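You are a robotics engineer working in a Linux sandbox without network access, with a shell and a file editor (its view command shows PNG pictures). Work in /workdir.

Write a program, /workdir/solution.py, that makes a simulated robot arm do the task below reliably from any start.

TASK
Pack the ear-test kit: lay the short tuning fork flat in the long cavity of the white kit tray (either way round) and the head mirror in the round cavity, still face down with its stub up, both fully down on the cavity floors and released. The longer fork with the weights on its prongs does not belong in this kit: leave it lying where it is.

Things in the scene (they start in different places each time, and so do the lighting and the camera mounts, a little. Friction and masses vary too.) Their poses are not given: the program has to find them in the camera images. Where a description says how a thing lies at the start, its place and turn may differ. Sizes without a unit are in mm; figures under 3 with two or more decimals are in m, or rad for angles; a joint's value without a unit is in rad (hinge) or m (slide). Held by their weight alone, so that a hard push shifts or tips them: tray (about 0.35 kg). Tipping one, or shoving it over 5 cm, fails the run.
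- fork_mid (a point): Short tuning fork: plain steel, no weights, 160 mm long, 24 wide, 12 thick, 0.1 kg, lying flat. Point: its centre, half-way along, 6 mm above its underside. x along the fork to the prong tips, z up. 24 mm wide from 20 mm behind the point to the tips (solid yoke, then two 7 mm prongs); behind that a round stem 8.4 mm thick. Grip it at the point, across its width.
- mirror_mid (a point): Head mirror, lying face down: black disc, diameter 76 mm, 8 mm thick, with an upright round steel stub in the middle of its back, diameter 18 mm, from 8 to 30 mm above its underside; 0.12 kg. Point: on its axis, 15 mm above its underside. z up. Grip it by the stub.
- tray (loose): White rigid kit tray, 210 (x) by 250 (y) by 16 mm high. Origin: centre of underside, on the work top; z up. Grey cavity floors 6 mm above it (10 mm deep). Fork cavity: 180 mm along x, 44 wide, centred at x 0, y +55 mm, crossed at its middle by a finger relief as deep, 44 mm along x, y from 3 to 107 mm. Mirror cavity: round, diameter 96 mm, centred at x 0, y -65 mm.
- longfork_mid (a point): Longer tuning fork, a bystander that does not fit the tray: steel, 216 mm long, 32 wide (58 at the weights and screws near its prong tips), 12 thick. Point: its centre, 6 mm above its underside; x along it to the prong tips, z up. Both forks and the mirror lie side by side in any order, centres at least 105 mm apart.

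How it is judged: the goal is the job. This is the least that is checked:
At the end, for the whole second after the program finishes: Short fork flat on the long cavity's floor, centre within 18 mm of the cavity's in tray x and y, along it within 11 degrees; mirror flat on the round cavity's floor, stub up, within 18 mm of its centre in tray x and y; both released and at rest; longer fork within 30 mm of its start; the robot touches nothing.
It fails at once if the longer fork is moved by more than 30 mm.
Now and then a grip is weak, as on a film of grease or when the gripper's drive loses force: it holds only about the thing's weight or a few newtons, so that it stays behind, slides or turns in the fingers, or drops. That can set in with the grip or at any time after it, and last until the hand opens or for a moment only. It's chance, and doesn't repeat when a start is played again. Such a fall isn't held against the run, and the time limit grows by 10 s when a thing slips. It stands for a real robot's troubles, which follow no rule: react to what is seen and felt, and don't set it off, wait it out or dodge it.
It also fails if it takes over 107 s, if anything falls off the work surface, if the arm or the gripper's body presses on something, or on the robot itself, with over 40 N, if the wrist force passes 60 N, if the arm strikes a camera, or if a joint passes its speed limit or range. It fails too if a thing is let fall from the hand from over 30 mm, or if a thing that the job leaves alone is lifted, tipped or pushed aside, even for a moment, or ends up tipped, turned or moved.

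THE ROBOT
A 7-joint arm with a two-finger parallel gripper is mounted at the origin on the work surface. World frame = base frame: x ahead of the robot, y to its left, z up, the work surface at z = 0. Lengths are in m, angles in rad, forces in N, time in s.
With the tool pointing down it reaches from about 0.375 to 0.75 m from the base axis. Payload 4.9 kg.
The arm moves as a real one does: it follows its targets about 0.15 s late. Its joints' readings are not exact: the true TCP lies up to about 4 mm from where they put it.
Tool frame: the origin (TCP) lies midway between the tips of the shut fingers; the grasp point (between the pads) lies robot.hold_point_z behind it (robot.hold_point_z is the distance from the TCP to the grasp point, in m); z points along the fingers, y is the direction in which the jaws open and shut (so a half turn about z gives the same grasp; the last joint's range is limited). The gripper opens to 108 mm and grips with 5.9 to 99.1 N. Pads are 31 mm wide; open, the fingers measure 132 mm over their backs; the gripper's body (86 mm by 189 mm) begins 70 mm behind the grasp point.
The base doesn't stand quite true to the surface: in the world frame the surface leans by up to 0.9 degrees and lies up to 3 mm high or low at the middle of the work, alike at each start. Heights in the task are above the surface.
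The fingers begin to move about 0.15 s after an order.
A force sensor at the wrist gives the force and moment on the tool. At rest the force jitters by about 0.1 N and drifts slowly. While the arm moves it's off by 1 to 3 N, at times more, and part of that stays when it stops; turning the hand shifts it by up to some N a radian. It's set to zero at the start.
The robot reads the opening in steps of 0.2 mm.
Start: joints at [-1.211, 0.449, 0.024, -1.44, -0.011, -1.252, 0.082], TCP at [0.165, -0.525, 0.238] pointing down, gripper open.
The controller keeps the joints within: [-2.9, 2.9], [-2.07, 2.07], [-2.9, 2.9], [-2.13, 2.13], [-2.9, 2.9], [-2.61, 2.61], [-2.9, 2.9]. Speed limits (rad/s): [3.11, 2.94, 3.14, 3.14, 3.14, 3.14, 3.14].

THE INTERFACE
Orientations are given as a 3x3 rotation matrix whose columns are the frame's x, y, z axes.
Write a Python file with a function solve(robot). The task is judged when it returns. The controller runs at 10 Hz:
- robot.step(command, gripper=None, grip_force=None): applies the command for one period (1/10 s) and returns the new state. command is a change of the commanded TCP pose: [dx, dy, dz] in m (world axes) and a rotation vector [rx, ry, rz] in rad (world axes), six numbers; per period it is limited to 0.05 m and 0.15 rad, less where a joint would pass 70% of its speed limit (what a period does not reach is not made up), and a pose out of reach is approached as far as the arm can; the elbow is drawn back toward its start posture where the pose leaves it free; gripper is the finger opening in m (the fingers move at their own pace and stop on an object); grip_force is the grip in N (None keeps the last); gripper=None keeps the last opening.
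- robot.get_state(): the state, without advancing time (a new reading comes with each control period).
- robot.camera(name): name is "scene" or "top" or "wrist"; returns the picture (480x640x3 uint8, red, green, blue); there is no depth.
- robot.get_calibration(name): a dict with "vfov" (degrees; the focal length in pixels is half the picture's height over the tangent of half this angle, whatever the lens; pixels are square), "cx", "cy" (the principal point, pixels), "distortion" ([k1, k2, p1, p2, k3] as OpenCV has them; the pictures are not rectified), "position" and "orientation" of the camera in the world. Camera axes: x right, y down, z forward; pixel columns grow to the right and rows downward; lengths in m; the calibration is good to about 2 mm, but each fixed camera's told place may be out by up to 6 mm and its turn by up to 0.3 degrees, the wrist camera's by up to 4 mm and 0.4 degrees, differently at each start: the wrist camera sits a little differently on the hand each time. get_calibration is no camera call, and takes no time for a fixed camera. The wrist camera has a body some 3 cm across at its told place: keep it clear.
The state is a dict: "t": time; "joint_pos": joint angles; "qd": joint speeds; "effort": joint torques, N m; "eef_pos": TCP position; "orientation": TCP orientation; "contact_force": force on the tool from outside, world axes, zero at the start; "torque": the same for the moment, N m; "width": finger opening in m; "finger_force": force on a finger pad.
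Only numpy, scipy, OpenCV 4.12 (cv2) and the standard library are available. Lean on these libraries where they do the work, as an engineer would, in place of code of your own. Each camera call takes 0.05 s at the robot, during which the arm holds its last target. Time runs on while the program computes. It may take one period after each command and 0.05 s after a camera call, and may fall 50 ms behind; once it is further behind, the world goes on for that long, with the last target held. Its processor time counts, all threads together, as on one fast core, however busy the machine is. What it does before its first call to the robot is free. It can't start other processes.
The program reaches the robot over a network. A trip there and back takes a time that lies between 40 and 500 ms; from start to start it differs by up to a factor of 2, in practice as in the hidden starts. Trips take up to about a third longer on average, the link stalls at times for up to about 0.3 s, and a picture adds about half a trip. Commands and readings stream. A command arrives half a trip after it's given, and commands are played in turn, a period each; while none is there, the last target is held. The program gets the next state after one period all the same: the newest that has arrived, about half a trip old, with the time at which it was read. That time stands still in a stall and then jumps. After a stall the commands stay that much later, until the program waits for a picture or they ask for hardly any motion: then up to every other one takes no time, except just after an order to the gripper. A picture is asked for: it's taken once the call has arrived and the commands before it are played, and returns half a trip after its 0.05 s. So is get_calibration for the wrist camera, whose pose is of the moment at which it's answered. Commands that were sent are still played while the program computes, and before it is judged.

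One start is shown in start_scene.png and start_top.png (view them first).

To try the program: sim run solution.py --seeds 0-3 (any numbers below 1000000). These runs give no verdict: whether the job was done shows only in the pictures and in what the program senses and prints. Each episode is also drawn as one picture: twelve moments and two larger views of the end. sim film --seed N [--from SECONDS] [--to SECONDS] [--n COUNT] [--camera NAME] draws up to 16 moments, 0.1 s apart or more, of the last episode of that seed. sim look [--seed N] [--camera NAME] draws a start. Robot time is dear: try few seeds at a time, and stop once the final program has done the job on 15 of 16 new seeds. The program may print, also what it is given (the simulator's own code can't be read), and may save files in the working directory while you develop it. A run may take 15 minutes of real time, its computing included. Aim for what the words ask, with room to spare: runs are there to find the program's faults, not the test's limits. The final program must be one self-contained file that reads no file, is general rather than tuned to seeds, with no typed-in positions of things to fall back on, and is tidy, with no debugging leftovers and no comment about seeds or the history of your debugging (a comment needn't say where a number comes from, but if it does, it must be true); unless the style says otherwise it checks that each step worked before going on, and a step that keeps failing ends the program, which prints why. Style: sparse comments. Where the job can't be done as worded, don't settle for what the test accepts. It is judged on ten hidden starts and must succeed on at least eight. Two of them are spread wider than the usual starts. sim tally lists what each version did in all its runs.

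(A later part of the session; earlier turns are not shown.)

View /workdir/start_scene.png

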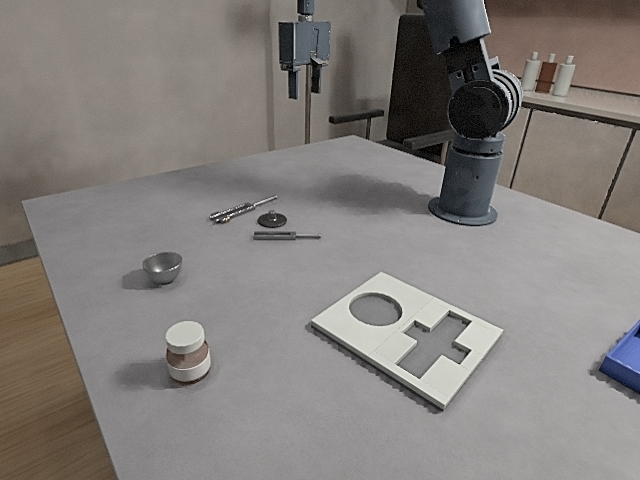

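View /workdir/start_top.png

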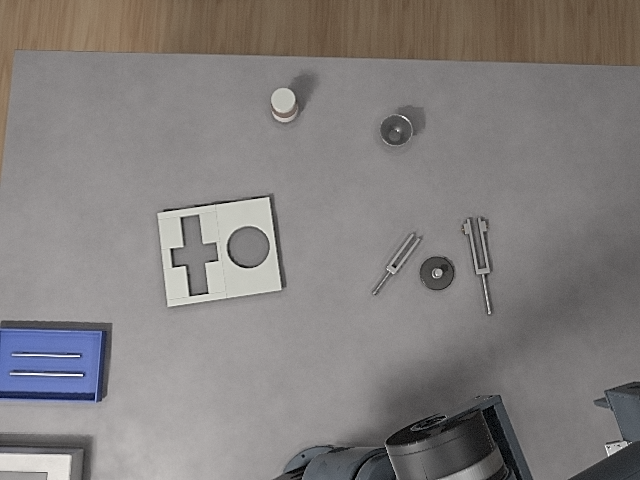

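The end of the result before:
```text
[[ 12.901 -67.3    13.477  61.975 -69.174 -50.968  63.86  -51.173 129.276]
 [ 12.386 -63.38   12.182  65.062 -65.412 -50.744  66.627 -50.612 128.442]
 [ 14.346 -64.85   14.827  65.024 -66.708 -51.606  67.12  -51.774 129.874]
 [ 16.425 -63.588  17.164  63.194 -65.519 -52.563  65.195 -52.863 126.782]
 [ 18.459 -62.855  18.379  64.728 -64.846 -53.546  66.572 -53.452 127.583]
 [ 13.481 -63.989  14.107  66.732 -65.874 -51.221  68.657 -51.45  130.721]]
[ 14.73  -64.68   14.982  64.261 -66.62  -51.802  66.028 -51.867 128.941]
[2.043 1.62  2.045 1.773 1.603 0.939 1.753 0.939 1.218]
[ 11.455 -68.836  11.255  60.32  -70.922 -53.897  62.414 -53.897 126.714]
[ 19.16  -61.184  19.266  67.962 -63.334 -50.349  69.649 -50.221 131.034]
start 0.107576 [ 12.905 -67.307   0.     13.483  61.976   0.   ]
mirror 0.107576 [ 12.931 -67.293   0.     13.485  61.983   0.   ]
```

```bash
cd /workdir; cat > vis.py <<'E'
from dataclasses import dataclass

import cv2
import numpy as np
from scipy.optimize import least_squares
from scipy.spatial.transform import Rotation

cv2.setNumThreads(1)
MM = 1e-3
TURN = 2 * np.pi


# ---------------------------------------------------------------- poses

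def frame(position=(0, 0, 0), rotation=np.eye(3)):
    pose = np.eye(4)
    pose[:3, :3], pose[:3, 3] = rotation, position
    return pose


def twist(x=0, y=0, z=0, rx=0, ry=0, rz=0):
    return frame((x, y, z), cv2.Rodrigues(np.array([rx, ry, rz], float))[0])


def apply(pose, points):
    return np.asarray(points) @ pose[:3, :3].T + pose[:3, 3]


def yaw_of(pose):
    return np.arctan2(pose[1, 0], pose[0, 0])


def wrap(angle, period=TURN):
    return (angle + period / 2) % period - period / 2


def box(xs, ys, zs):
    return np.array([(x, y, z) for x in xs for y in ys for z in zs]) * MM


# ---------------------------------------------------------------- edge models

@dataclass
class Shape:
    """Points on a thing's edges, with the edges' directions and outward normals."""
    points: np.ndarray
    tangents: np.ndarray
    normals: np.ndarray
    contrast: int  # +1: brighter than its surroundings, -1: darker, 0: either
    height: float  # of the main outline
    period: float  # smallest turn that looks the same; 0 for a round thing


def make_shape(paths, contrast, height, period, spacing):
    """Paths are polylines in mm that keep the thing on their left, seen from +z."""
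    points, tangents = [], []
    for path in paths:
        path = np.array(path, float)
        for a, b in zip(path, path[1:]):
            length = np.linalg.norm(b - a)
            count = max(1, round(length / spacing))
            points.append(a + np.outer((np.arange(count) + 0.5) / count, b - a))
            tangents.append(np.tile((b - a) / length, (count, 1)))
    tangents = np.vstack(tangents)
    normals = np.cross(tangents, (0, 0, 1))
    normals /= np.linalg.norm(normals, axis=1, keepdims=True)
    return Shape(np.vstack(points) * MM, tangents, normals, contrast, height * MM, period)


def mirrored(half, z):
    """Closed outline from its half at y > 0, given from +x to -x."""
    ring = half + [(x, -y) for x, y in reversed(half)] + half[:1]
    return [(x, y, z) for x, y in ring]


def circle(radius, z, y=0, sides=48):
    return [(radius * np.cos(a), y + radius * np.sin(a), z) for a in np.linspace(0, TURN, sides + 1)]


FORK = make_shape(
    [[(-20, -4.2, 12), (-20, -12, 12), (80, -12, 12), (80, -5, 12), (-8, -5, 12), (-8, 5, 12), (80, 5, 12),
      (80, 12, 12), (-20, 12, 12), (-20, 4.2, 12)],
     [(-22, 4.2, 6), (-74, 4.2, 6)], [(-80, 4, 9), (-80, -4, 9)], [(-74, -4.2, 6), (-22, -4.2, 6)]],
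    contrast=0, height=12, period=TURN, spacing=2.5)
LONG_FORK = make_shape(
    [mirrored([(-16, 9), (108, 9), (108, 16), (100, 16), (100, 25), (78, 25), (78, 16), (-28, 16), (-28, 4.5), (-108, 4.5)], 12)],
    contrast=0, height=12, period=TURN, spacing=3)
MIRROR = make_shape([circle(38, 8), circle(9, 30, sides=16)[::-1]], contrast=-1, height=8, period=0, spacing=5)
TRAY = make_shape(
    [mirrored([(105, 125), (-105, 125)], 16),
     [(x, y + 55, z) for x, y, z in reversed(mirrored([(90, 22), (22, 22), (22, 52), (-22, 52), (-22, 22), (-90, 22)], 16))],
     circle(48, 16, y=-65)[::-1]],
    contrast=1, height=16, period=TURN, spacing=6)


# ---------------------------------------------------------------- vision

class View:
    """An undistorted picture and the pose of the camera that took it."""

    def __init__(self, image, lens, pose):
        focal = image.shape[0] / 2 / np.tan(np.radians(lens["vfov"]) / 2)
        self.matrix = np.array([[focal, 0, lens["cx"]], [0, focal, lens["cy"]], [0, 0, 1]])
        self.pose = pose
        grey = cv2.cvtColor(image, cv2.COLOR_RGB2GRAY).astype(np.float32)
        maps = cv2.initUndistortRectifyMap(self.matrix, np.asarray(lens["distortion"], float), None,
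                                           self.matrix, grey.shape[::-1], cv2.CV_32FC1)
        grey = cv2.remap(grey, *maps, cv2.INTER_LINEAR, borderMode=cv2.BORDER_REPLICATE)
        self.grey = np.log(cv2.GaussianBlur(grey, (0, 0), 0.6) + 40)
        self.gradient = gradient(self.grey)
        self.clear = np.pad(np.ones(np.subtract(grey.shape, 12), np.uint8), 6)

    def project(self, points):
        rays = apply(np.linalg.inv(self.pose), points) @ self.matrix.T
        return rays[:, :2] / rays[:, 2:]

    def hide(self, points):
        hull = cv2.convexHull(np.round(self.project(points)).astype(np.int32))
        cv2.fillConvexPoly(self.clear, hull, 0)

    def profiles(self, shape, pose, offsets):
        """Edge strength along each model point's normal, for the points in plain sight."""
        pixels = self.project(apply(pose, shape.points))
        along = self.project(apply(pose, shape.points + MM * shape.tangents)) - pixels
        outward = self.project(apply(pose, shape.points + MM * shape.normals)) - pixels
        normals = along[:, ::-1] * (1, -1) / np.linalg.norm(along, axis=1, keepdims=True)
        normals *= np.sign((normals * outward).sum(1, keepdims=True))
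        spots = (pixels[:, None] + normals[:, None] * offsets[:, None]).astype(np.float32)
        seen = cv2.remap(self.clear, spots, None, cv2.INTER_NEAREST).all(1)
        slope = (cv2.remap(self.gradient, spots, None, cv2.INTER_LINEAR) * normals[:, None]).sum(2)
        strength = -shape.contrast * slope if shape.contrast else abs(slope)
        return pixels, normals, strength, seen

    def support(self, shape, pose):
        """Share of the visible outline that lies on an edge in the picture."""
        _, _, strength, seen = self.profiles(shape, pose, np.linspace(-1, 1, 3))
        peak = np.maximum(strength[seen].max(1), 0)
        return np.sum(peak**2 / (peak**2 + EDGE**2)) / max(seen.sum(), 0.25 * len(seen))

    def fit(self, shape, start, spread, reaches=(5, 4, 3, 2, 2)):
        """Pull the shape onto nearby edges; spread is the prior on the six changes in its own frame."""
        change = np.zeros(6)
        for reach in reaches:
            offsets = np.linspace(-reach, reach, 41)
            pixels, normals, strength, seen = self.profiles(shape, start @ twist(*change * spread), offsets)
            best = (strength * np.exp(-0.5 * (offsets / reach) ** 2)).argmax(1)
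            peak = np.maximum(strength[np.arange(len(best)), best], 0)
            weight = seen * peak**2 / (peak**2 + EDGE**2)
            found = pixels + normals * offsets[best, None]

            def misfit(x):
                gap = self.project(apply(start @ twist(*x * spread), shape.points)) - found
                return np.r_[weight * (gap * normals).sum(1), x]

            change = least_squares(misfit, change, loss="soft_l1", f_scale=reach / 4, max_nfev=6).x
        return start @ twist(*change * spread)

    def search(self, shape, low, high, level=0.0, cell=2.5 * MM, count=1):
        """Best flat poses of the shape within a rectangle, by matching edge directions in a plan view."""
        half = int(np.linalg.norm(shape.points[:, :2], axis=1).max() / cell) + 2
        size = np.ceil(np.subtract(high, low) / cell).astype(int) + 2 * half + 1
        corner = np.subtract(low, half * cell)
        plan = np.array([[cell, 0, corner[0]], [0, cell, corner[1]], [0, 0, level + shape.height], [0, 0, 1]])
        warp = self.matrix @ np.linalg.inv(self.pose)[:3] @ plan
        blur = 0.5 * cell * self.matrix[0, 0] / self.pose[2, 3]
        grey = cv2.GaussianBlur(self.grey, (0, 0), blur) if blur > 1 else self.grey
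        grey, clear = (cv2.warpPerspective(layer, warp, size, flags=cv2.INTER_LINEAR | cv2.WARP_INVERSE_MAP)
                       for layer in (grey, self.clear))
        field = gradient(grey).view(np.complex64)[..., 0] * cv2.erode(clear, None)
        field /= np.sqrt(abs(field) ** 2 + (2 * EDGE) ** 2)
        field = -shape.contrast * field if shape.contrast else field**2
        outline = abs(shape.points[:, 2] - shape.height) < 8 * MM
        points, normals = (a[outline, 0] + 1j * a[outline, 1] for a in (shape.points, shape.normals))
        hits = []
        for yaw in np.arange(0, shape.period, 1.6 / half) if shape.period else [0]:
            turn = np.exp(1j * yaw)
            spots = np.round(points * turn / cell + half * (1 + 1j))
            template = np.zeros((2 * half + 1,) * 2, np.complex64)
            np.add.at(template, (spots.imag.astype(int), spots.real.astype(int)),
                      (normals * turn) ** (1 if shape.contrast else 2))
            scores = cv2.matchTemplate(field[..., None].view(np.float32), template[..., None].view(np.float32), cv2.TM_CCORR)
            for _ in range(1 if shape.period else count):
                _, score, _, spot = cv2.minMaxLoc(scores)
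                hits.append((score / len(points), twist(*(low + np.multiply(spot, cell)), level, rz=yaw)))
                cv2.circle(scores, spot, half // 2, -1e9, -1)
        return sorted(hits, key=lambda hit: -hit[0])[:count]


EDGE = 0.02

def gradient(image):
    return np.dstack([cv2.Sobel(image, cv2.CV_32F, *order, scale=1 / 8) for order in ((1, 0), (0, 1))])
E
cat > t4.py <<'E'
from vis import *
import pickle,glob,time
np.set_printoptions(precision=3,suppress=True,linewidth=150)
D=pickle.load(open('data/p8653662.pkl','rb')); c=D['top'][1]
out=[]
def draw(im,v,sh,p,col):
    for u in v.project(apply(p,sh.points)): cv2.circle(im,tuple(np.round((u+.5)*2).astype(int)),1,col,-1)
for i in range(1,49):
    im=cv2.imread(f'looks/top_{i}.png'); v=View(im[...,::-1].copy(),c,frame(c['position'],c['orientation']))
    big=cv2.resize(cv2.undistort(im,v.matrix,c['distortion']),None,fx=2,fy=2)
    msg=f'{i}'
    for n,sh,cell in (('tray',TRAY,.005),('long',LONG_FORK,.003),('mir',MIRROR,.002),('fork',FORK,.0025)):
        t=time.process_time()
        H=v.search(sh,(.3,-.6),(.85,.5),cell=cell,count=200 if sh.period else 3)
        s,p=H[0]
        s2=[h[0] for h in H if np.linalg.norm(h[1][:2,3]-p[:2,3])>.03 or abs(wrap(yaw_of(h[1])-yaw_of(p)))>.5][0]
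        p=v.fit(sh,p,np.array([.005,.005,0,0,0,.05]),(2,1.5,1.5))
        msg+=f' | {n} {s:.2f}/{s2:.2f} {v.support(sh,p):.2f} {p[0,3]:.2f} {p[1,3]:.2f} t{time.process_time()-t:.2f}'
        draw(big,v,sh,p,(0,0,255))
        if n=='long': v.hide(apply(p,sh.points))
    print(msg); out.append(big[160:760,200:1160])
cv2.imwrite('m.png',np.vstack([np.hstack(out[2*r:2*r+2]) for r in range(3)]))
E
python3 t4.py
```

View /workdir/m.png

```text
1 | tray 0.96/0.56 0.99 0.57 0.30 t0.40 | long 0.67/0.53 0.96 0.56 -0.19 t1.07 | mir 0.93/0.41 0.98 0.50 -0.41 t0.03 | fork 0.84/0.61 0.99 0.62 -0.06 t1.02
2 | tray 0.95/0.56 0.99 0.53 0.23 t0.41 | long 0.69/0.45 0.95 0.64 -0.17 t1.09 | mir 0.92/0.48 0.98 0.60 -0.27 t0.03 | fork 0.75/0.61 0.97 0.43 -0.08 t1.04
3 | tray 0.96/0.55 0.99 0.63 0.10 t0.43 | long 0.64/0.48 0.95 0.38 -0.08 t1.10 | mir 0.95/0.53 0.99 0.53 -0.16 t0.03 | fork 0.74/0.61 0.96 0.49 -0.43 t1.03
4 | tray 0.95/0.56 0.99 0.68 0.19 t0.41 | long 0.60/0.46 0.93 0.60 -0.17 t1.09 | mir 0.96/0.54 0.99 0.61 -0.30 t0.03 | fork 0.74/0.57 0.97 0.47 -0.07 t1.03
5 | tray 0.94/0.56 0.99 0.56 0.16 t0.41 | long 0.64/0.51 0.92 0.50 -0.45 t1.09 | mir 0.94/0.45 0.98 0.56 -0.10 t0.03 | fork 0.74/0.59 0.98 0.53 -0.29 t1.01
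6 | tray 0.95/0.55 0.99 0.53 0.22 t0.39 | long 0.64/0.49 0.93 0.60 -0.02 t1.05 | mir 0.94/0.53 0.98 0.35 -0.35 t0.02 | fork 0.80/0.60 0.98 0.50 -0.21 t1.01
7 | tray 0.95/0.57 0.99 0.44 0.15 t0.41 | long 0.65/0.50 0.97 0.51 -0.07 t1.12 | mir 0.93/0.54 0.99 0.64 -0.30 t0.03 | fork 0.76/0.59 0.97 0.49 -0.33 t1.06
Traceback (most recent call last):
  File "/workdir/t4.py", line 16, in <module>
    s2=[h[0] for h in H if np.linalg.norm(h[1][:2,3]-p[:2,3])>.03 or abs(wrap(yaw_of(h[1])-yaw_of(p)))>.5][0]
       ~~~~~~~~~~~~~~~~~~~~~~~~~~~~~~~~~~~~~~~~~~~~~~~~~~~~~~~~~~~~~~~~~~~~~~~~~~~~~~~~~~~~~~~~~~~~~~~~~~~^^^
IndexError: list index out of range
```

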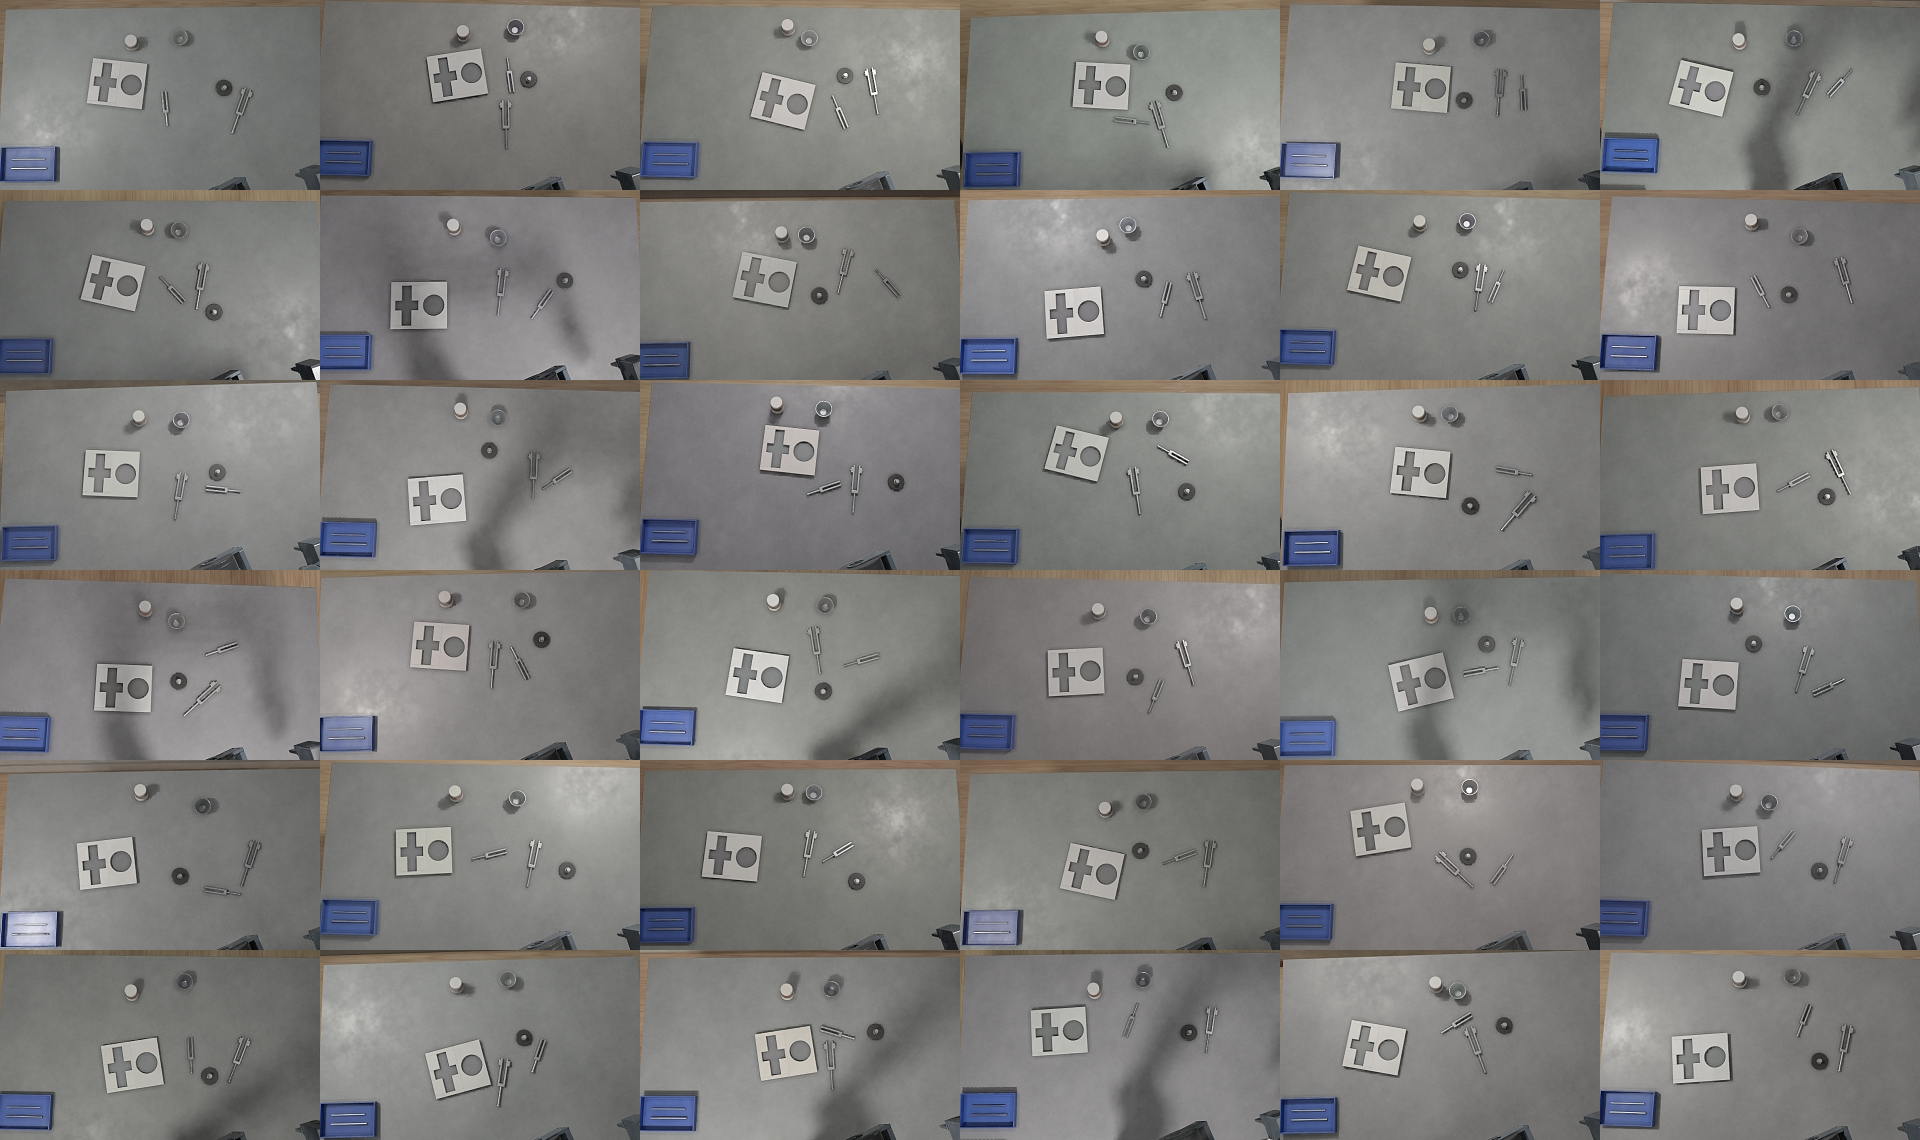

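```bash
cd /workdir; sed -i 's/s2=\[h\[0\] for h in H if \(.*\)\]\[0\]/s2=max([0]+[h[0] for h in H if \1])/; s/if n==.long.: v.hide/if n!="fork": v.hide/' t4.py; sed -i "s/big\[160:760,200:1160\]/big[200:720,500:1140]/; s/out\[2\*r:2\*r+2\]) for r in range(3)/[out[k-1] for k in (1,2,14,17,23,45,47,49-1,26)][3*r:3*r+3]) for r in range(3)/" t4.py; python3 t4.py
```

View /workdir/m.png

```text
1 | tray 0.96/0.56 0.99 0.57 0.30 t0.42 | long 0.67/0.53 0.96 0.56 -0.19 t1.19 | mir 0.93/0.41 0.98 0.50 -0.41 t0.03 | fork 0.84/0.61 0.99 0.62 -0.06 t1.10
2 | tray 0.95/0.56 0.99 0.53 0.23 t0.46 | long 0.69/0.44 0.95 0.64 -0.17 t1.16 | mir 0.92/0.48 0.98 0.60 -0.27 t0.03 | fork 0.75/0.55 0.97 0.43 -0.08 t1.08
3 | tray 0.96/0.55 0.99 0.63 0.10 t0.42 | long 0.64/0.45 0.95 0.38 -0.08 t1.11 | mir 0.95/0.53 0.99 0.53 -0.16 t0.03 | fork 0.74/0.61 0.96 0.49 -0.43 t1.04
4 | tray 0.95/0.56 0.99 0.68 0.19 t0.40 | long 0.60/0.46 0.93 0.60 -0.17 t1.11 | mir 0.96/0.54 0.99 0.61 -0.30 t0.03 | fork 0.74/0.57 0.97 0.47 -0.07 t1.05
5 | tray 0.94/0.56 0.99 0.56 0.16 t0.42 | long 0.64/0.51 0.92 0.50 -0.45 t1.12 | mir 0.94/0.45 0.98 0.56 -0.10 t0.03 | fork 0.74/0.58 0.98 0.53 -0.29 t1.03
6 | tray 0.95/0.55 0.99 0.53 0.22 t0.41 | long 0.64/0.49 0.93 0.60 -0.02 t1.07 | mir 0.94/0.53 0.98 0.35 -0.35 t0.03 | fork 0.80/0.60 0.98 0.50 -0.21 t0.99
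7 | tray 0.95/0.57 0.99 0.44 0.15 t0.39 | long 0.65/0.50 0.97 0.51 -0.07 t1.04 | mir 0.93/0.54 0.99 0.64 -0.30 t0.02 | fork 0.76/0.59 0.97 0.49 -0.33 t0.93
8 | tray 0.96/0.53 0.99 0.51 0.24 t0.38 | long 0.69/0.54 0.92 0.54 -0.03 t0.99 | mir 0.95/0.00 0.99 0.39 -0.34 t0.02 | fork 0.80/0.59 0.99 0.47 -0.15 t0.92
9 | tray 0.95/0.57 0.99 0.59 0.27 t0.38 | long 0.71/0.52 0.96 0.45 -0.33 t1.01 | mir 0.92/0.44 0.99 0.37 -0.27 t0.02 | fork 0.80/0.61 0.98 0.46 -0.08 t0.97
10 | tray 0.96/0.57 0.99 0.55 0.17 t0.39 | long 0.63/0.51 0.94 0.52 -0.08 t1.01 | mir 0.95/0.50 0.99 0.64 -0.23 t0.02 | fork 0.81/0.60 0.99 0.48 -0.24 t0.96
11 | tray 0.95/0.56 0.99 0.60 0.17 t0.38 | long 0.58/0.45 0.93 0.56 -0.23 t1.01 | mir 0.96/0.45 0.99 0.52 -0.14 t0.02 | fork 0.76/0.56 0.96 0.54 -0.39 t0.94
12 | tray 0.95/0.55 0.99 0.44 0.27 t0.37 | long 0.71/0.52 0.97 0.56 -0.20 t0.98 | mir 0.94/0.41 0.99 0.54 -0.38 t0.02 | fork 0.83/0.60 0.99 0.45 0.01 t0.93
13 | tray 0.94/0.56 0.99 0.62 0.22 t0.37 | long 0.73/0.54 0.96 0.48 -0.34 t0.99 | mir 0.95/0.41 0.98 0.59 -0.27 t0.02 | fork 0.85/0.61 0.99 0.50 -0.00 t0.96
14 | tray 0.97/0.54 0.99 0.65 0.12 t0.39 | long 0.70/0.57 0.97 0.42 -0.09 t1.00 | mir 0.92/0.49 0.98 0.63 -0.20 t0.02 | fork 0.82/0.62 0.99 0.65 -0.12 t0.92
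15 | tray 0.96/0.57 0.99 0.53 0.10 t0.37 | long 0.73/0.55 0.98 0.57 -0.31 t0.98 | mir 0.93/0.45 0.98 0.64 -0.19 t0.02 | fork 0.86/0.64 0.99 0.48 -0.16 t0.92
16 | tray 0.96/0.53 0.99 0.60 0.10 t0.37 | long 0.64/0.46 0.95 0.42 -0.16 t0.99 | mir 0.96/0.47 0.99 0.56 -0.23 t0.02 | fork 0.70/0.53 0.95 0.44 -0.03 t0.92
17 | tray 0.93/0.54 0.99 0.60 0.11 t0.38 | long 0.60/0.53 0.91 0.57 -0.25 t1.00 | mir 0.93/0.47 0.98 0.53 -0.09 t0.02 | fork 0.76/0.59 0.96 0.56 -0.35 t0.95
18 | tray 0.96/0.56 0.99 0.60 0.29 t0.38 | long 0.71/0.50 0.97 0.56 -0.19 t0.98 | mir 0.90/0.53 0.98 0.59 0.01 t0.02 | fork 0.79/0.61 0.98 0.61 -0.35 t0.93
19 | tray 0.96/0.56 0.99 0.57 0.23 t0.38 | long 0.66/0.49 0.93 0.56 -0.16 t0.96 | mir 0.94/0.44 0.99 0.43 -0.22 t0.02 | fork 0.79/0.59 0.98 0.54 -0.03 t0.91
20 | tray 0.96/0.56 0.99 0.47 0.30 t0.37 | long 0.71/0.51 0.96 0.52 -0.07 t0.97 | mir 0.92/0.48 0.98 0.57 -0.37 t0.02 | fork 0.83/0.60 0.98 0.46 -0.26 t0.94
21 | tray 0.91/0.52 0.99 0.59 0.18 t0.37 | long 0.68/0.43 0.95 0.62 -0.18 t0.97 | mir 0.96/0.46 0.99 0.51 -0.07 t0.02 | fork 0.68/0.55 0.96 0.56 -0.37 t0.90
22 | tray 0.95/0.56 0.99 0.44 0.23 t0.37 | long 0.68/0.55 0.97 0.50 -0.33 t0.96 | mir 0.89/0.51 0.98 0.58 -0.09 t0.02 | fork 0.87/0.62 0.99 0.49 -0.18 t0.90
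23 | tray 0.95/0.56 0.99 0.62 0.30 t0.37 | long 0.71/0.52 0.99 0.54 -0.16 t0.96 | mir 0.94/0.54 0.99 0.63 -0.07 t0.02 | fork 0.80/0.61 0.99 0.55 -0.24 t0.90
24 | tray 0.93/0.56 0.99 0.45 0.27 t0.37 | long 0.77/0.56 0.97 0.57 -0.37 t0.96 | mir 0.90/0.41 0.96 0.51 -0.11 t0.02 | fork 0.88/0.61 0.99 0.53 0.02 t0.88
25 | tray 0.94/0.56 0.99 0.57 0.24 t0.36 | long 0.68/0.54 0.97 0.46 -0.06 t0.95 | mir 0.89/0.44 0.98 0.57 -0.24 t0.02 | fork 0.85/0.60 0.99 0.49 -0.26 t0.88
26 | tray 0.94/0.58 0.99 0.45 0.22 t0.36 | long 0.60/0.48 0.94 0.55 -0.22 t0.94 | mir 0.94/0.43 0.98 0.67 -0.02 t0.02 | fork 0.73/0.59 0.98 0.53 -0.33 t0.89
27 | tray 0.95/0.56 0.99 0.68 0.07 t0.36 | long 0.70/0.56 0.98 0.49 -0.23 t0.95 | mir 0.91/0.52 0.98 0.52 -0.41 t0.02 | fork 0.87/0.64 0.99 0.49 -0.09 t0.89
28 | tray 0.96/0.57 0.99 0.66 0.22 t0.36 | long 0.74/0.55 0.97 0.49 -0.05 t0.97 | mir 0.92/0.49 0.99 0.48 -0.28 t0.02 | fork 0.85/0.65 0.99 0.65 -0.22 t0.89
29 | tray 0.96/0.55 0.99 0.57 0.11 t0.36 | long 0.74/0.50 0.97 0.39 -0.32 t0.95 | mir 0.93/0.53 0.99 0.42 -0.11 t0.02 | fork 0.74/0.56 0.98 0.57 -0.31 t0.88
30 | tray 0.96/0.56 0.99 0.50 0.16 t0.35 | long 0.75/0.52 0.98 0.56 -0.34 t0.87 | mir 0.95/0.38 0.99 0.45 -0.28 t0.02 | fork 0.83/0.61 0.99 0.52 -0.13 t0.81
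31 | tray 0.94/0.56 0.99 0.46 0.19 t0.33 | long 0.66/0.52 0.94 0.40 -0.16 t0.86 | mir 0.94/0.37 0.98 0.48 -0.06 t0.02 | fork 0.84/0.64 0.98 0.62 -0.26 t0.84
32 | tray 0.93/0.53 0.99 0.65 0.21 t0.35 | long 0.69/0.55 0.92 0.57 -0.04 t0.93 | mir 0.95/0.33 0.99 0.67 -0.26 t0.02 | fork 0.84/0.60 0.98 0.57 -0.16 t0.88
33 | tray 0.96/0.54 0.99 0.52 0.22 t0.36 | long 0.69/0.52 0.94 0.64 -0.05 t0.96 | mir 0.94/0.39 0.98 0.44 -0.08 t0.02 | fork 0.80/0.59 0.98 0.57 -0.26 t0.91
34 | tray 0.94/0.56 0.99 0.53 0.22 t0.36 | long 0.69/0.48 0.97 0.56 -0.28 t0.99 | mir 0.92/0.46 0.98 0.50 -0.05 t0.02 | fork 0.73/0.56 0.96 0.42 -0.14 t0.95
35 | tray 0.95/0.54 0.99 0.48 0.11 t0.38 | long 0.62/0.54 0.94 0.57 -0.32 t1.02 | mir 0.83/0.46 0.97 0.65 -0.20 t0.02 | fork 0.84/0.60 0.98 0.53 -0.16 t0.97
36 | tray 0.94/0.53 0.99 0.48 0.25 t0.38 | long 0.66/0.52 0.97 0.54 -0.17 t0.99 | mir 0.86/0.52 0.98 0.66 0.05 t0.02 | fork 0.83/0.62 0.99 0.45 -0.29 t0.95
37 | tray 0.96/0.55 0.99 0.53 0.26 t0.38 | long 0.63/0.45 0.91 0.52 -0.38 t1.00 | mir 0.94/0.58 0.98 0.46 -0.07 t0.02 | fork 0.71/0.54 0.97 0.39 -0.25 t0.96
38 | tray 0.94/0.55 0.99 0.58 0.28 t0.39 | long 0.72/0.51 0.98 0.52 -0.21 t1.02 | mir 0.89/0.44 0.98 0.48 -0.37 t0.02 | fork 0.85/0.61 0.99 0.56 -0.02 t0.93
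39 | tray 0.97/0.56 0.99 0.56 0.33 t0.38 | long 0.71/0.52 0.98 0.56 -0.01 t0.99 | mir 0.94/0.55 0.99 0.43 -0.23 t0.02 | fork 0.85/0.61 0.99 0.57 -0.15 t0.94
40 | tray 0.92/0.56 0.99 0.49 0.15 t0.37 | long 0.69/0.49 0.95 0.51 -0.37 t0.98 | mir 0.95/0.54 0.98 0.58 -0.07 t0.02 | fork 0.75/0.55 0.97 0.54 -0.25 t0.94
41 | tray 0.94/0.52 0.99 0.69 0.29 t0.37 | long 0.74/0.48 0.97 0.49 -0.05 t0.98 | mir 0.91/0.54 0.99 0.55 -0.11 t0.02 | fork 0.82/0.58 0.98 0.49 -0.26 t0.94
42 | tray 0.94/0.52 0.99 0.58 0.15 t0.38 | long 0.58/0.44 0.95 0.53 -0.35 t0.98 | mir 0.92/0.40 0.98 0.48 -0.25 t0.02 | fork 0.72/0.56 0.96 0.61 -0.08 t0.93
43 | tray 0.96/0.54 0.99 0.47 0.15 t0.37 | long 0.69/0.57 0.95 0.49 -0.33 t0.99 | mir 0.93/0.42 0.98 0.41 -0.20 t0.02 | fork 0.72/0.54 0.97 0.51 -0.12 t0.93
44 | tray 0.96/0.55 0.99 0.45 0.12 t0.37 | long 0.73/0.56 0.96 0.39 -0.07 t0.98 | mir 0.94/0.50 0.99 0.59 -0.18 t0.02 | fork 0.86/0.66 0.98 0.50 -0.24 t0.93
45 | tray 0.94/0.55 0.99 0.52 0.09 t0.37 | long 0.67/0.56 0.95 0.47 -0.12 t0.98 | mir 0.92/0.52 0.98 0.61 -0.33 t0.02 | fork 0.82/0.65 0.99 0.61 -0.15 t0.92
46 | tray 0.95/0.55 0.99 0.63 0.30 t0.37 | long 0.68/0.43 0.96 0.62 -0.39 t0.99 | mir 0.93/0.51 0.98 0.61 -0.30 t0.02 | fork 0.58/0.46 0.95 0.67 -0.03 t0.93
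47 | tray 0.94/0.55 0.99 0.55 0.32 t0.37 | long 0.66/0.54 0.97 0.53 -0.15 t0.98 | mir 0.92/0.50 0.98 0.64 -0.28 t0.02 | fork 0.84/0.63 0.99 0.66 -0.06 t0.91
48 | tray 0.94/0.55 0.99 0.51 0.29 t0.37 | long 0.76/0.55 0.97 0.54 -0.36 t0.98 | mir 0.95/0.39 0.99 0.48 -0.25 t0.02 | fork 0.84/0.64 0.98 0.67 -0.18 t0.94
```

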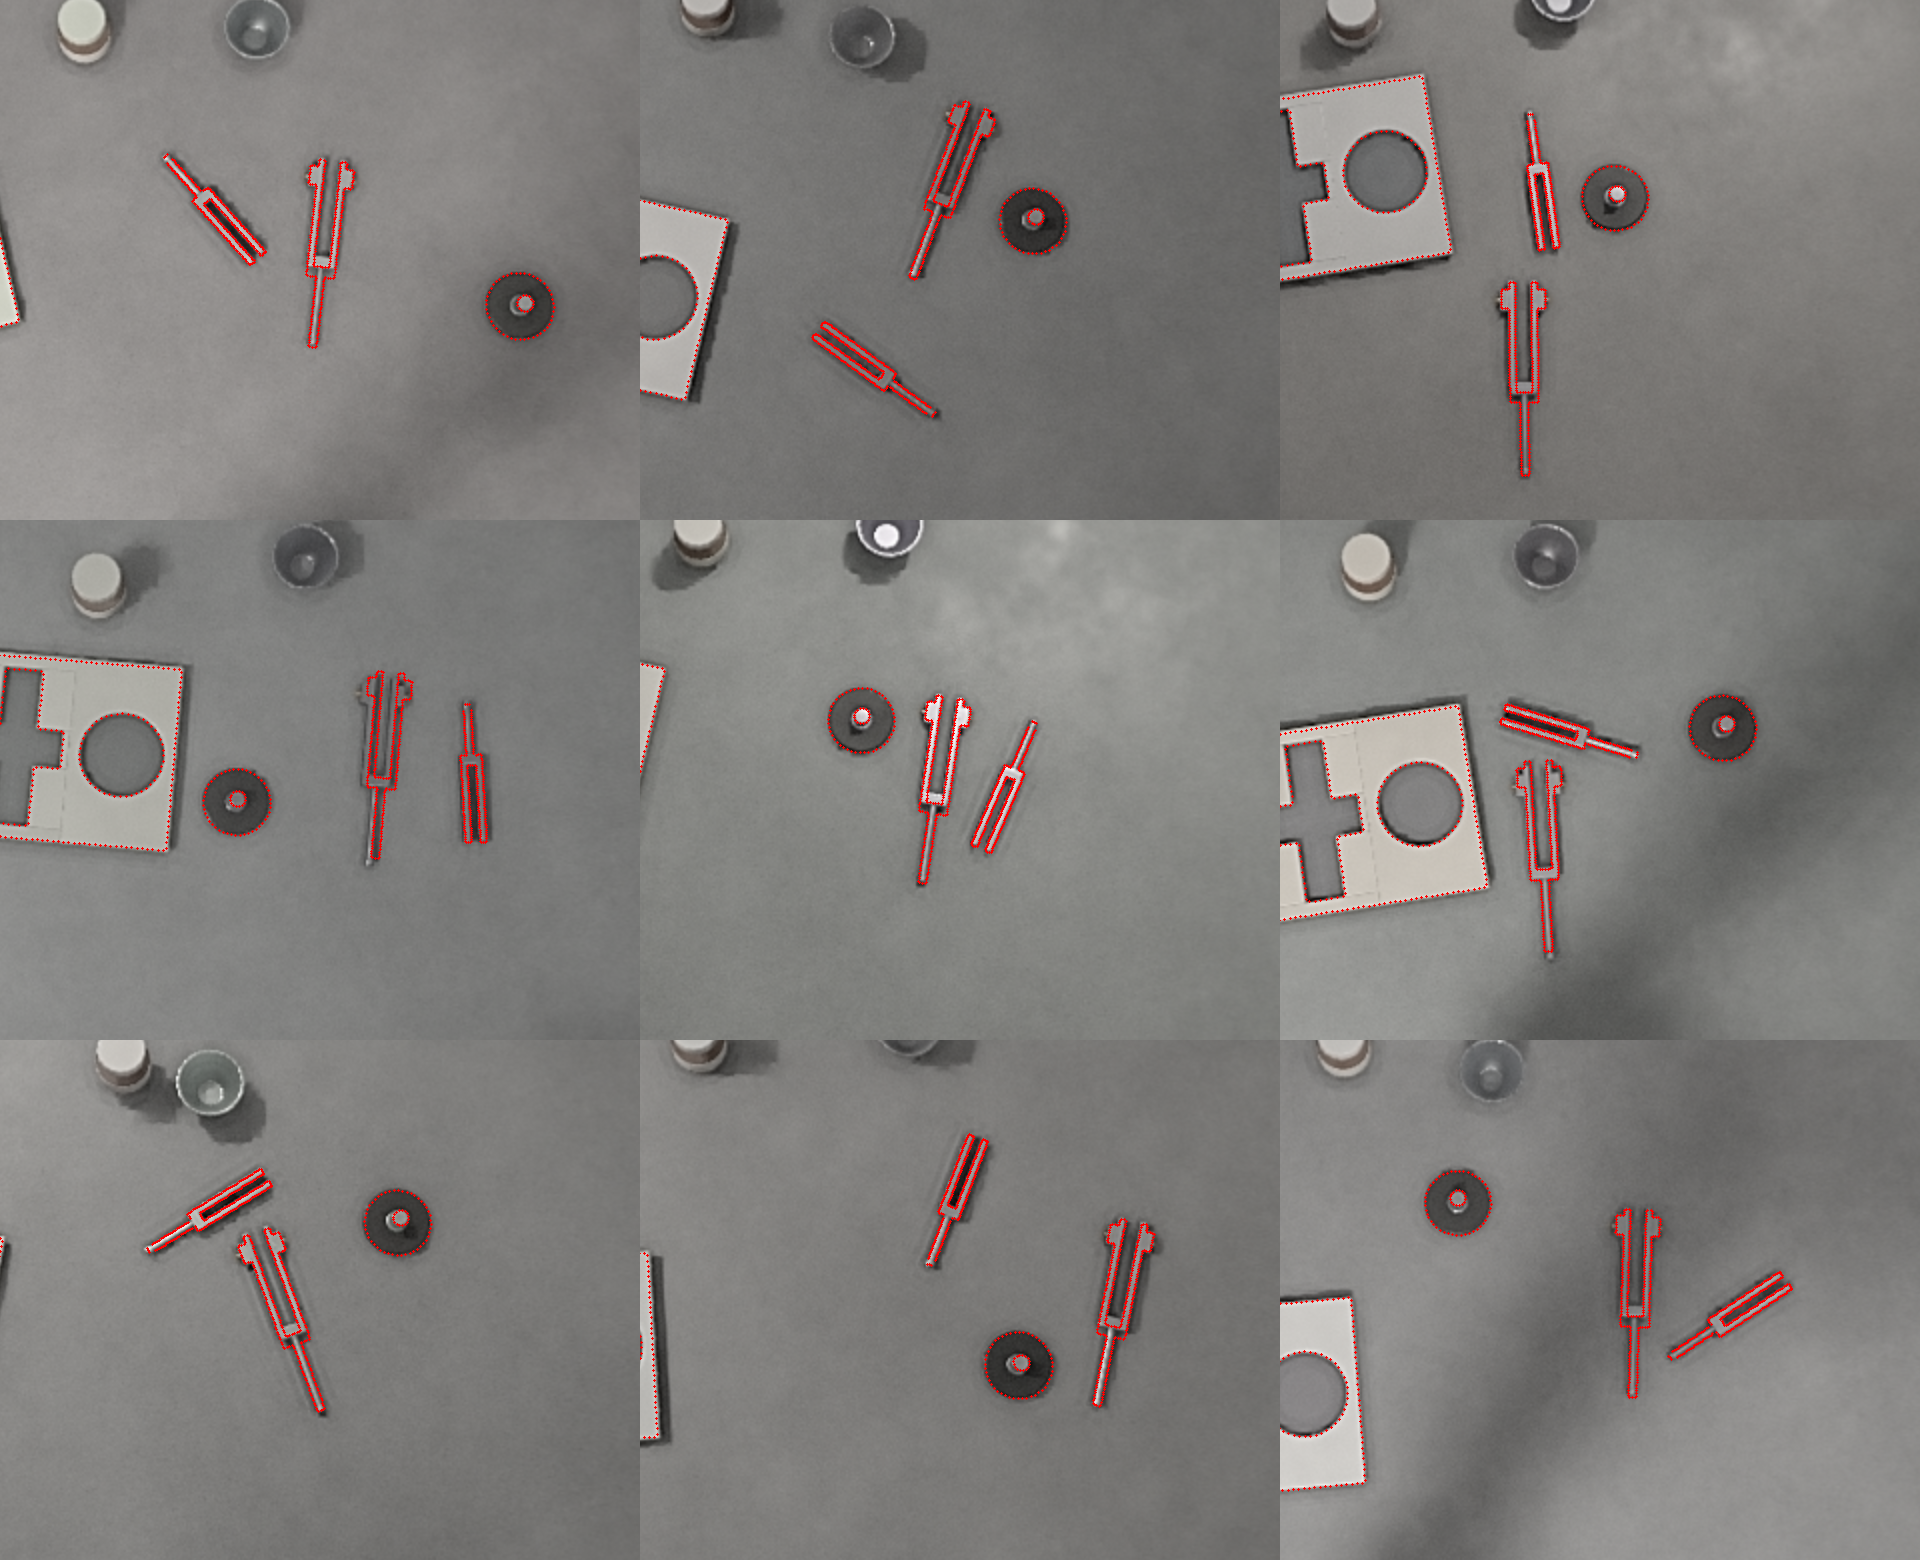

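```bash
cd /workdir; cat > t5.py <<'E'
from vis import *
import pickle,dataclasses
D=pickle.load(open('data/p8653662.pkl','rb')); c=D['top'][1]
def patch(v,p,z,cell,w,h):
    plan=p@np.array([[cell,0,-w/2*cell],[0,cell,-h/2*cell],[0,0,z],[0,0,1]])
    return cv2.warpPerspective(np.exp(v.grey)-40,v.matrix@np.linalg.inv(v.pose)[:3]@plan,(w,h),flags=cv2.INTER_CUBIC|cv2.WARP_INVERSE_MAP)
acc={'long':0,'fork':0}
for i in range(1,49):
    im=cv2.imread(f'looks/top_{i}.png'); v=View(im[...,::-1].copy(),c,frame(c['position'],c['orientation']))
    msg=f'{i}'
    for n,sh,cell in (('tray',TRAY,.005),('mir',MIRROR,.002),('long',LONG_FORK,.003),('fork',FORK,.003)):
        if sh.contrast==0: sh=dataclasses.replace(sh,contrast=1)
        H=v.search(sh,(.3,-.6),(.85,.5),cell=cell,count=200 if sh.period else 3)
        s,p=H[0]
        s2=max([0]+[h[0] for h in H if np.linalg.norm(h[1][:2,3]-p[:2,3])>.03 or abs(wrap(yaw_of(h[1])-yaw_of(p)))>.5])
        p=v.fit(sh,p,np.array([.005,.005,0,0,0,.05]),(2,1.5,1.5))
        if n in acc:
            msg+=f' | {n} {s:.2f}/{s2:.2f} {v.support(sh,p):.2f} {p[0,3]:.2f} {p[1,3]:.2f}'
            acc[n]=acc[n]+patch(v,p,.012,.0002,1200,400)/48
        v.hide(apply(p,sh.points))
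    print(msg)
im=cv2.cvtColor(np.clip(np.vstack(list(acc.values()))*1.5,0,255).astype('u1'),cv2.COLOR_GRAY2BGR)
for k,sh in enumerate((LONG_FORK,FORK)):
    for q in sh.points: cv2.circle(im,(int(600+q[0]*5000),int(200+400*k+q[1]*5000)),2,(0,0,255),-1)
cv2.imwrite('m.png',im)
E
python3 t5.py
```

View /workdir/m.png

```text
1 | long 0.71/0.52 0.89 0.56 -0.19 | fork 0.88/0.71 0.99 0.62 -0.06
2 | long 0.77/0.49 0.89 0.63 -0.17 | fork 0.87/0.62 0.97 0.43 -0.08
3 | long 0.57/0.54 0.83 0.39 -0.08 | fork 0.76/0.61 0.95 0.49 -0.43
4 | long 0.53/0.52 0.83 0.61 -0.17 | fork 0.74/0.66 0.96 0.47 -0.07
5 | long 0.65/0.51 0.84 0.50 -0.45 | fork 0.78/0.61 0.96 0.53 -0.29
6 | long 0.67/0.57 0.89 0.60 -0.02 | fork 0.88/0.71 0.98 0.50 -0.21
7 | long 0.65/0.49 0.85 0.52 -0.07 | fork 0.87/0.64 0.96 0.49 -0.33
8 | long 0.75/0.50 0.89 0.53 -0.03 | fork 0.92/0.67 0.99 0.47 -0.15
9 | long 0.75/0.54 0.90 0.45 -0.33 | fork 0.92/0.71 0.98 0.46 -0.08
10 | long 0.64/0.56 0.87 0.52 -0.08 | fork 0.88/0.69 0.98 0.48 -0.24
11 | long 0.59/0.49 0.89 0.56 -0.23 | fork 0.81/0.64 0.95 0.54 -0.39
12 | long 0.78/0.50 0.90 0.56 -0.20 | fork 0.91/0.70 0.99 0.45 0.01
13 | long 0.79/0.51 0.90 0.48 -0.34 | fork 0.87/0.70 0.99 0.50 -0.00
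14 | long 0.73/0.48 0.86 0.43 -0.09 | fork 0.94/0.71 0.99 0.65 -0.12
15 | long 0.79/0.47 0.90 0.57 -0.31 | fork 0.92/0.67 0.99 0.48 -0.16
16 | long 0.71/0.56 0.88 0.42 -0.16 | fork 0.75/0.66 0.95 0.44 -0.03
17 | long 0.60/0.50 0.82 0.57 -0.25 | fork 0.84/0.63 0.95 0.56 -0.35
18 | long 0.76/0.51 0.91 0.56 -0.19 | fork 0.80/0.70 0.98 0.61 -0.35
19 | long 0.73/0.52 0.90 0.55 -0.16 | fork 0.83/0.69 0.98 0.54 -0.03
20 | long 0.79/0.51 0.89 0.52 -0.07 | fork 0.88/0.67 0.98 0.46 -0.26
21 | long 0.63/0.56 0.85 0.63 -0.18 | fork 0.65/0.59 0.92 0.56 -0.38
22 | long 0.73/0.52 0.92 0.51 -0.33 | fork 0.95/0.69 0.99 0.49 -0.18
23 | long 0.69/0.46 0.86 0.55 -0.16 | fork 0.85/0.66 0.99 0.55 -0.24
24 | long 0.82/0.52 0.91 0.57 -0.37 | fork 0.94/0.69 0.99 0.53 0.02
25 | long 0.59/0.50 0.83 0.47 -0.06 | fork 0.91/0.67 0.98 0.49 -0.26
26 | long 0.61/0.51 0.86 0.55 -0.22 | fork 0.78/0.63 0.97 0.53 -0.33
27 | long 0.71/0.49 0.88 0.49 -0.23 | fork 0.96/0.70 0.99 0.49 -0.09
28 | long 0.80/0.51 0.90 0.49 -0.05 | fork 0.94/0.67 0.99 0.65 -0.22
29 | long 0.76/0.50 0.87 0.39 -0.33 | fork 0.88/0.66 0.97 0.57 -0.31
30 | long 0.81/0.49 0.91 0.56 -0.34 | fork 0.87/0.70 0.99 0.52 -0.13
31 | long 0.75/0.51 0.88 0.40 -0.16 | fork 0.93/0.64 0.98 0.62 -0.26
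32 | long 0.74/0.53 0.89 0.56 -0.04 | fork 0.87/0.67 0.98 0.57 -0.16
33 | long 0.78/0.58 0.91 0.63 -0.05 | fork 0.90/0.68 0.98 0.57 -0.26
34 | long 0.75/0.48 0.88 0.56 -0.28 | fork 0.79/0.61 0.96 0.42 -0.14
35 | long 0.67/0.52 0.90 0.57 -0.32 | fork 0.91/0.70 0.98 0.53 -0.16
36 | long 0.71/0.51 0.86 0.55 -0.18 | fork 0.86/0.65 0.99 0.45 -0.29
37 | long 0.59/0.55 0.87 0.51 -0.38 | fork 0.73/0.63 0.97 0.39 -0.25
38 | long 0.70/0.52 0.85 0.53 -0.22 | fork 0.86/0.67 0.98 0.56 -0.02
39 | long 0.71/0.51 0.90 0.56 -0.01 | fork 0.89/0.69 0.99 0.57 -0.15
40 | long 0.71/0.52 0.84 0.52 -0.38 | fork 0.71/0.64 0.97 0.54 -0.25
41 | long 0.70/0.48 0.86 0.49 -0.04 | fork 0.79/0.68 0.98 0.49 -0.26
42 | long 0.62/0.48 0.84 0.54 -0.35 | fork 0.78/0.64 0.97 0.61 -0.08
43 | long 0.67/0.57 0.91 0.48 -0.33 | fork 0.90/0.66 0.96 0.51 -0.12
44 | long 0.81/0.48 0.90 0.39 -0.07 | fork 0.86/0.66 0.98 0.50 -0.24
45 | long 0.69/0.54 0.89 0.46 -0.12 | fork 0.91/0.68 0.99 0.61 -0.15
46 | long 0.60/0.52 0.84 0.63 -0.39 | fork 0.69/0.54 0.94 0.67 -0.03
47 | long 0.71/0.56 0.86 0.54 -0.14 | fork 0.93/0.69 0.99 0.66 -0.06
48 | long 0.79/0.49 0.91 0.54 -0.36 | fork 0.93/0.67 0.98 0.67 -0.18
```

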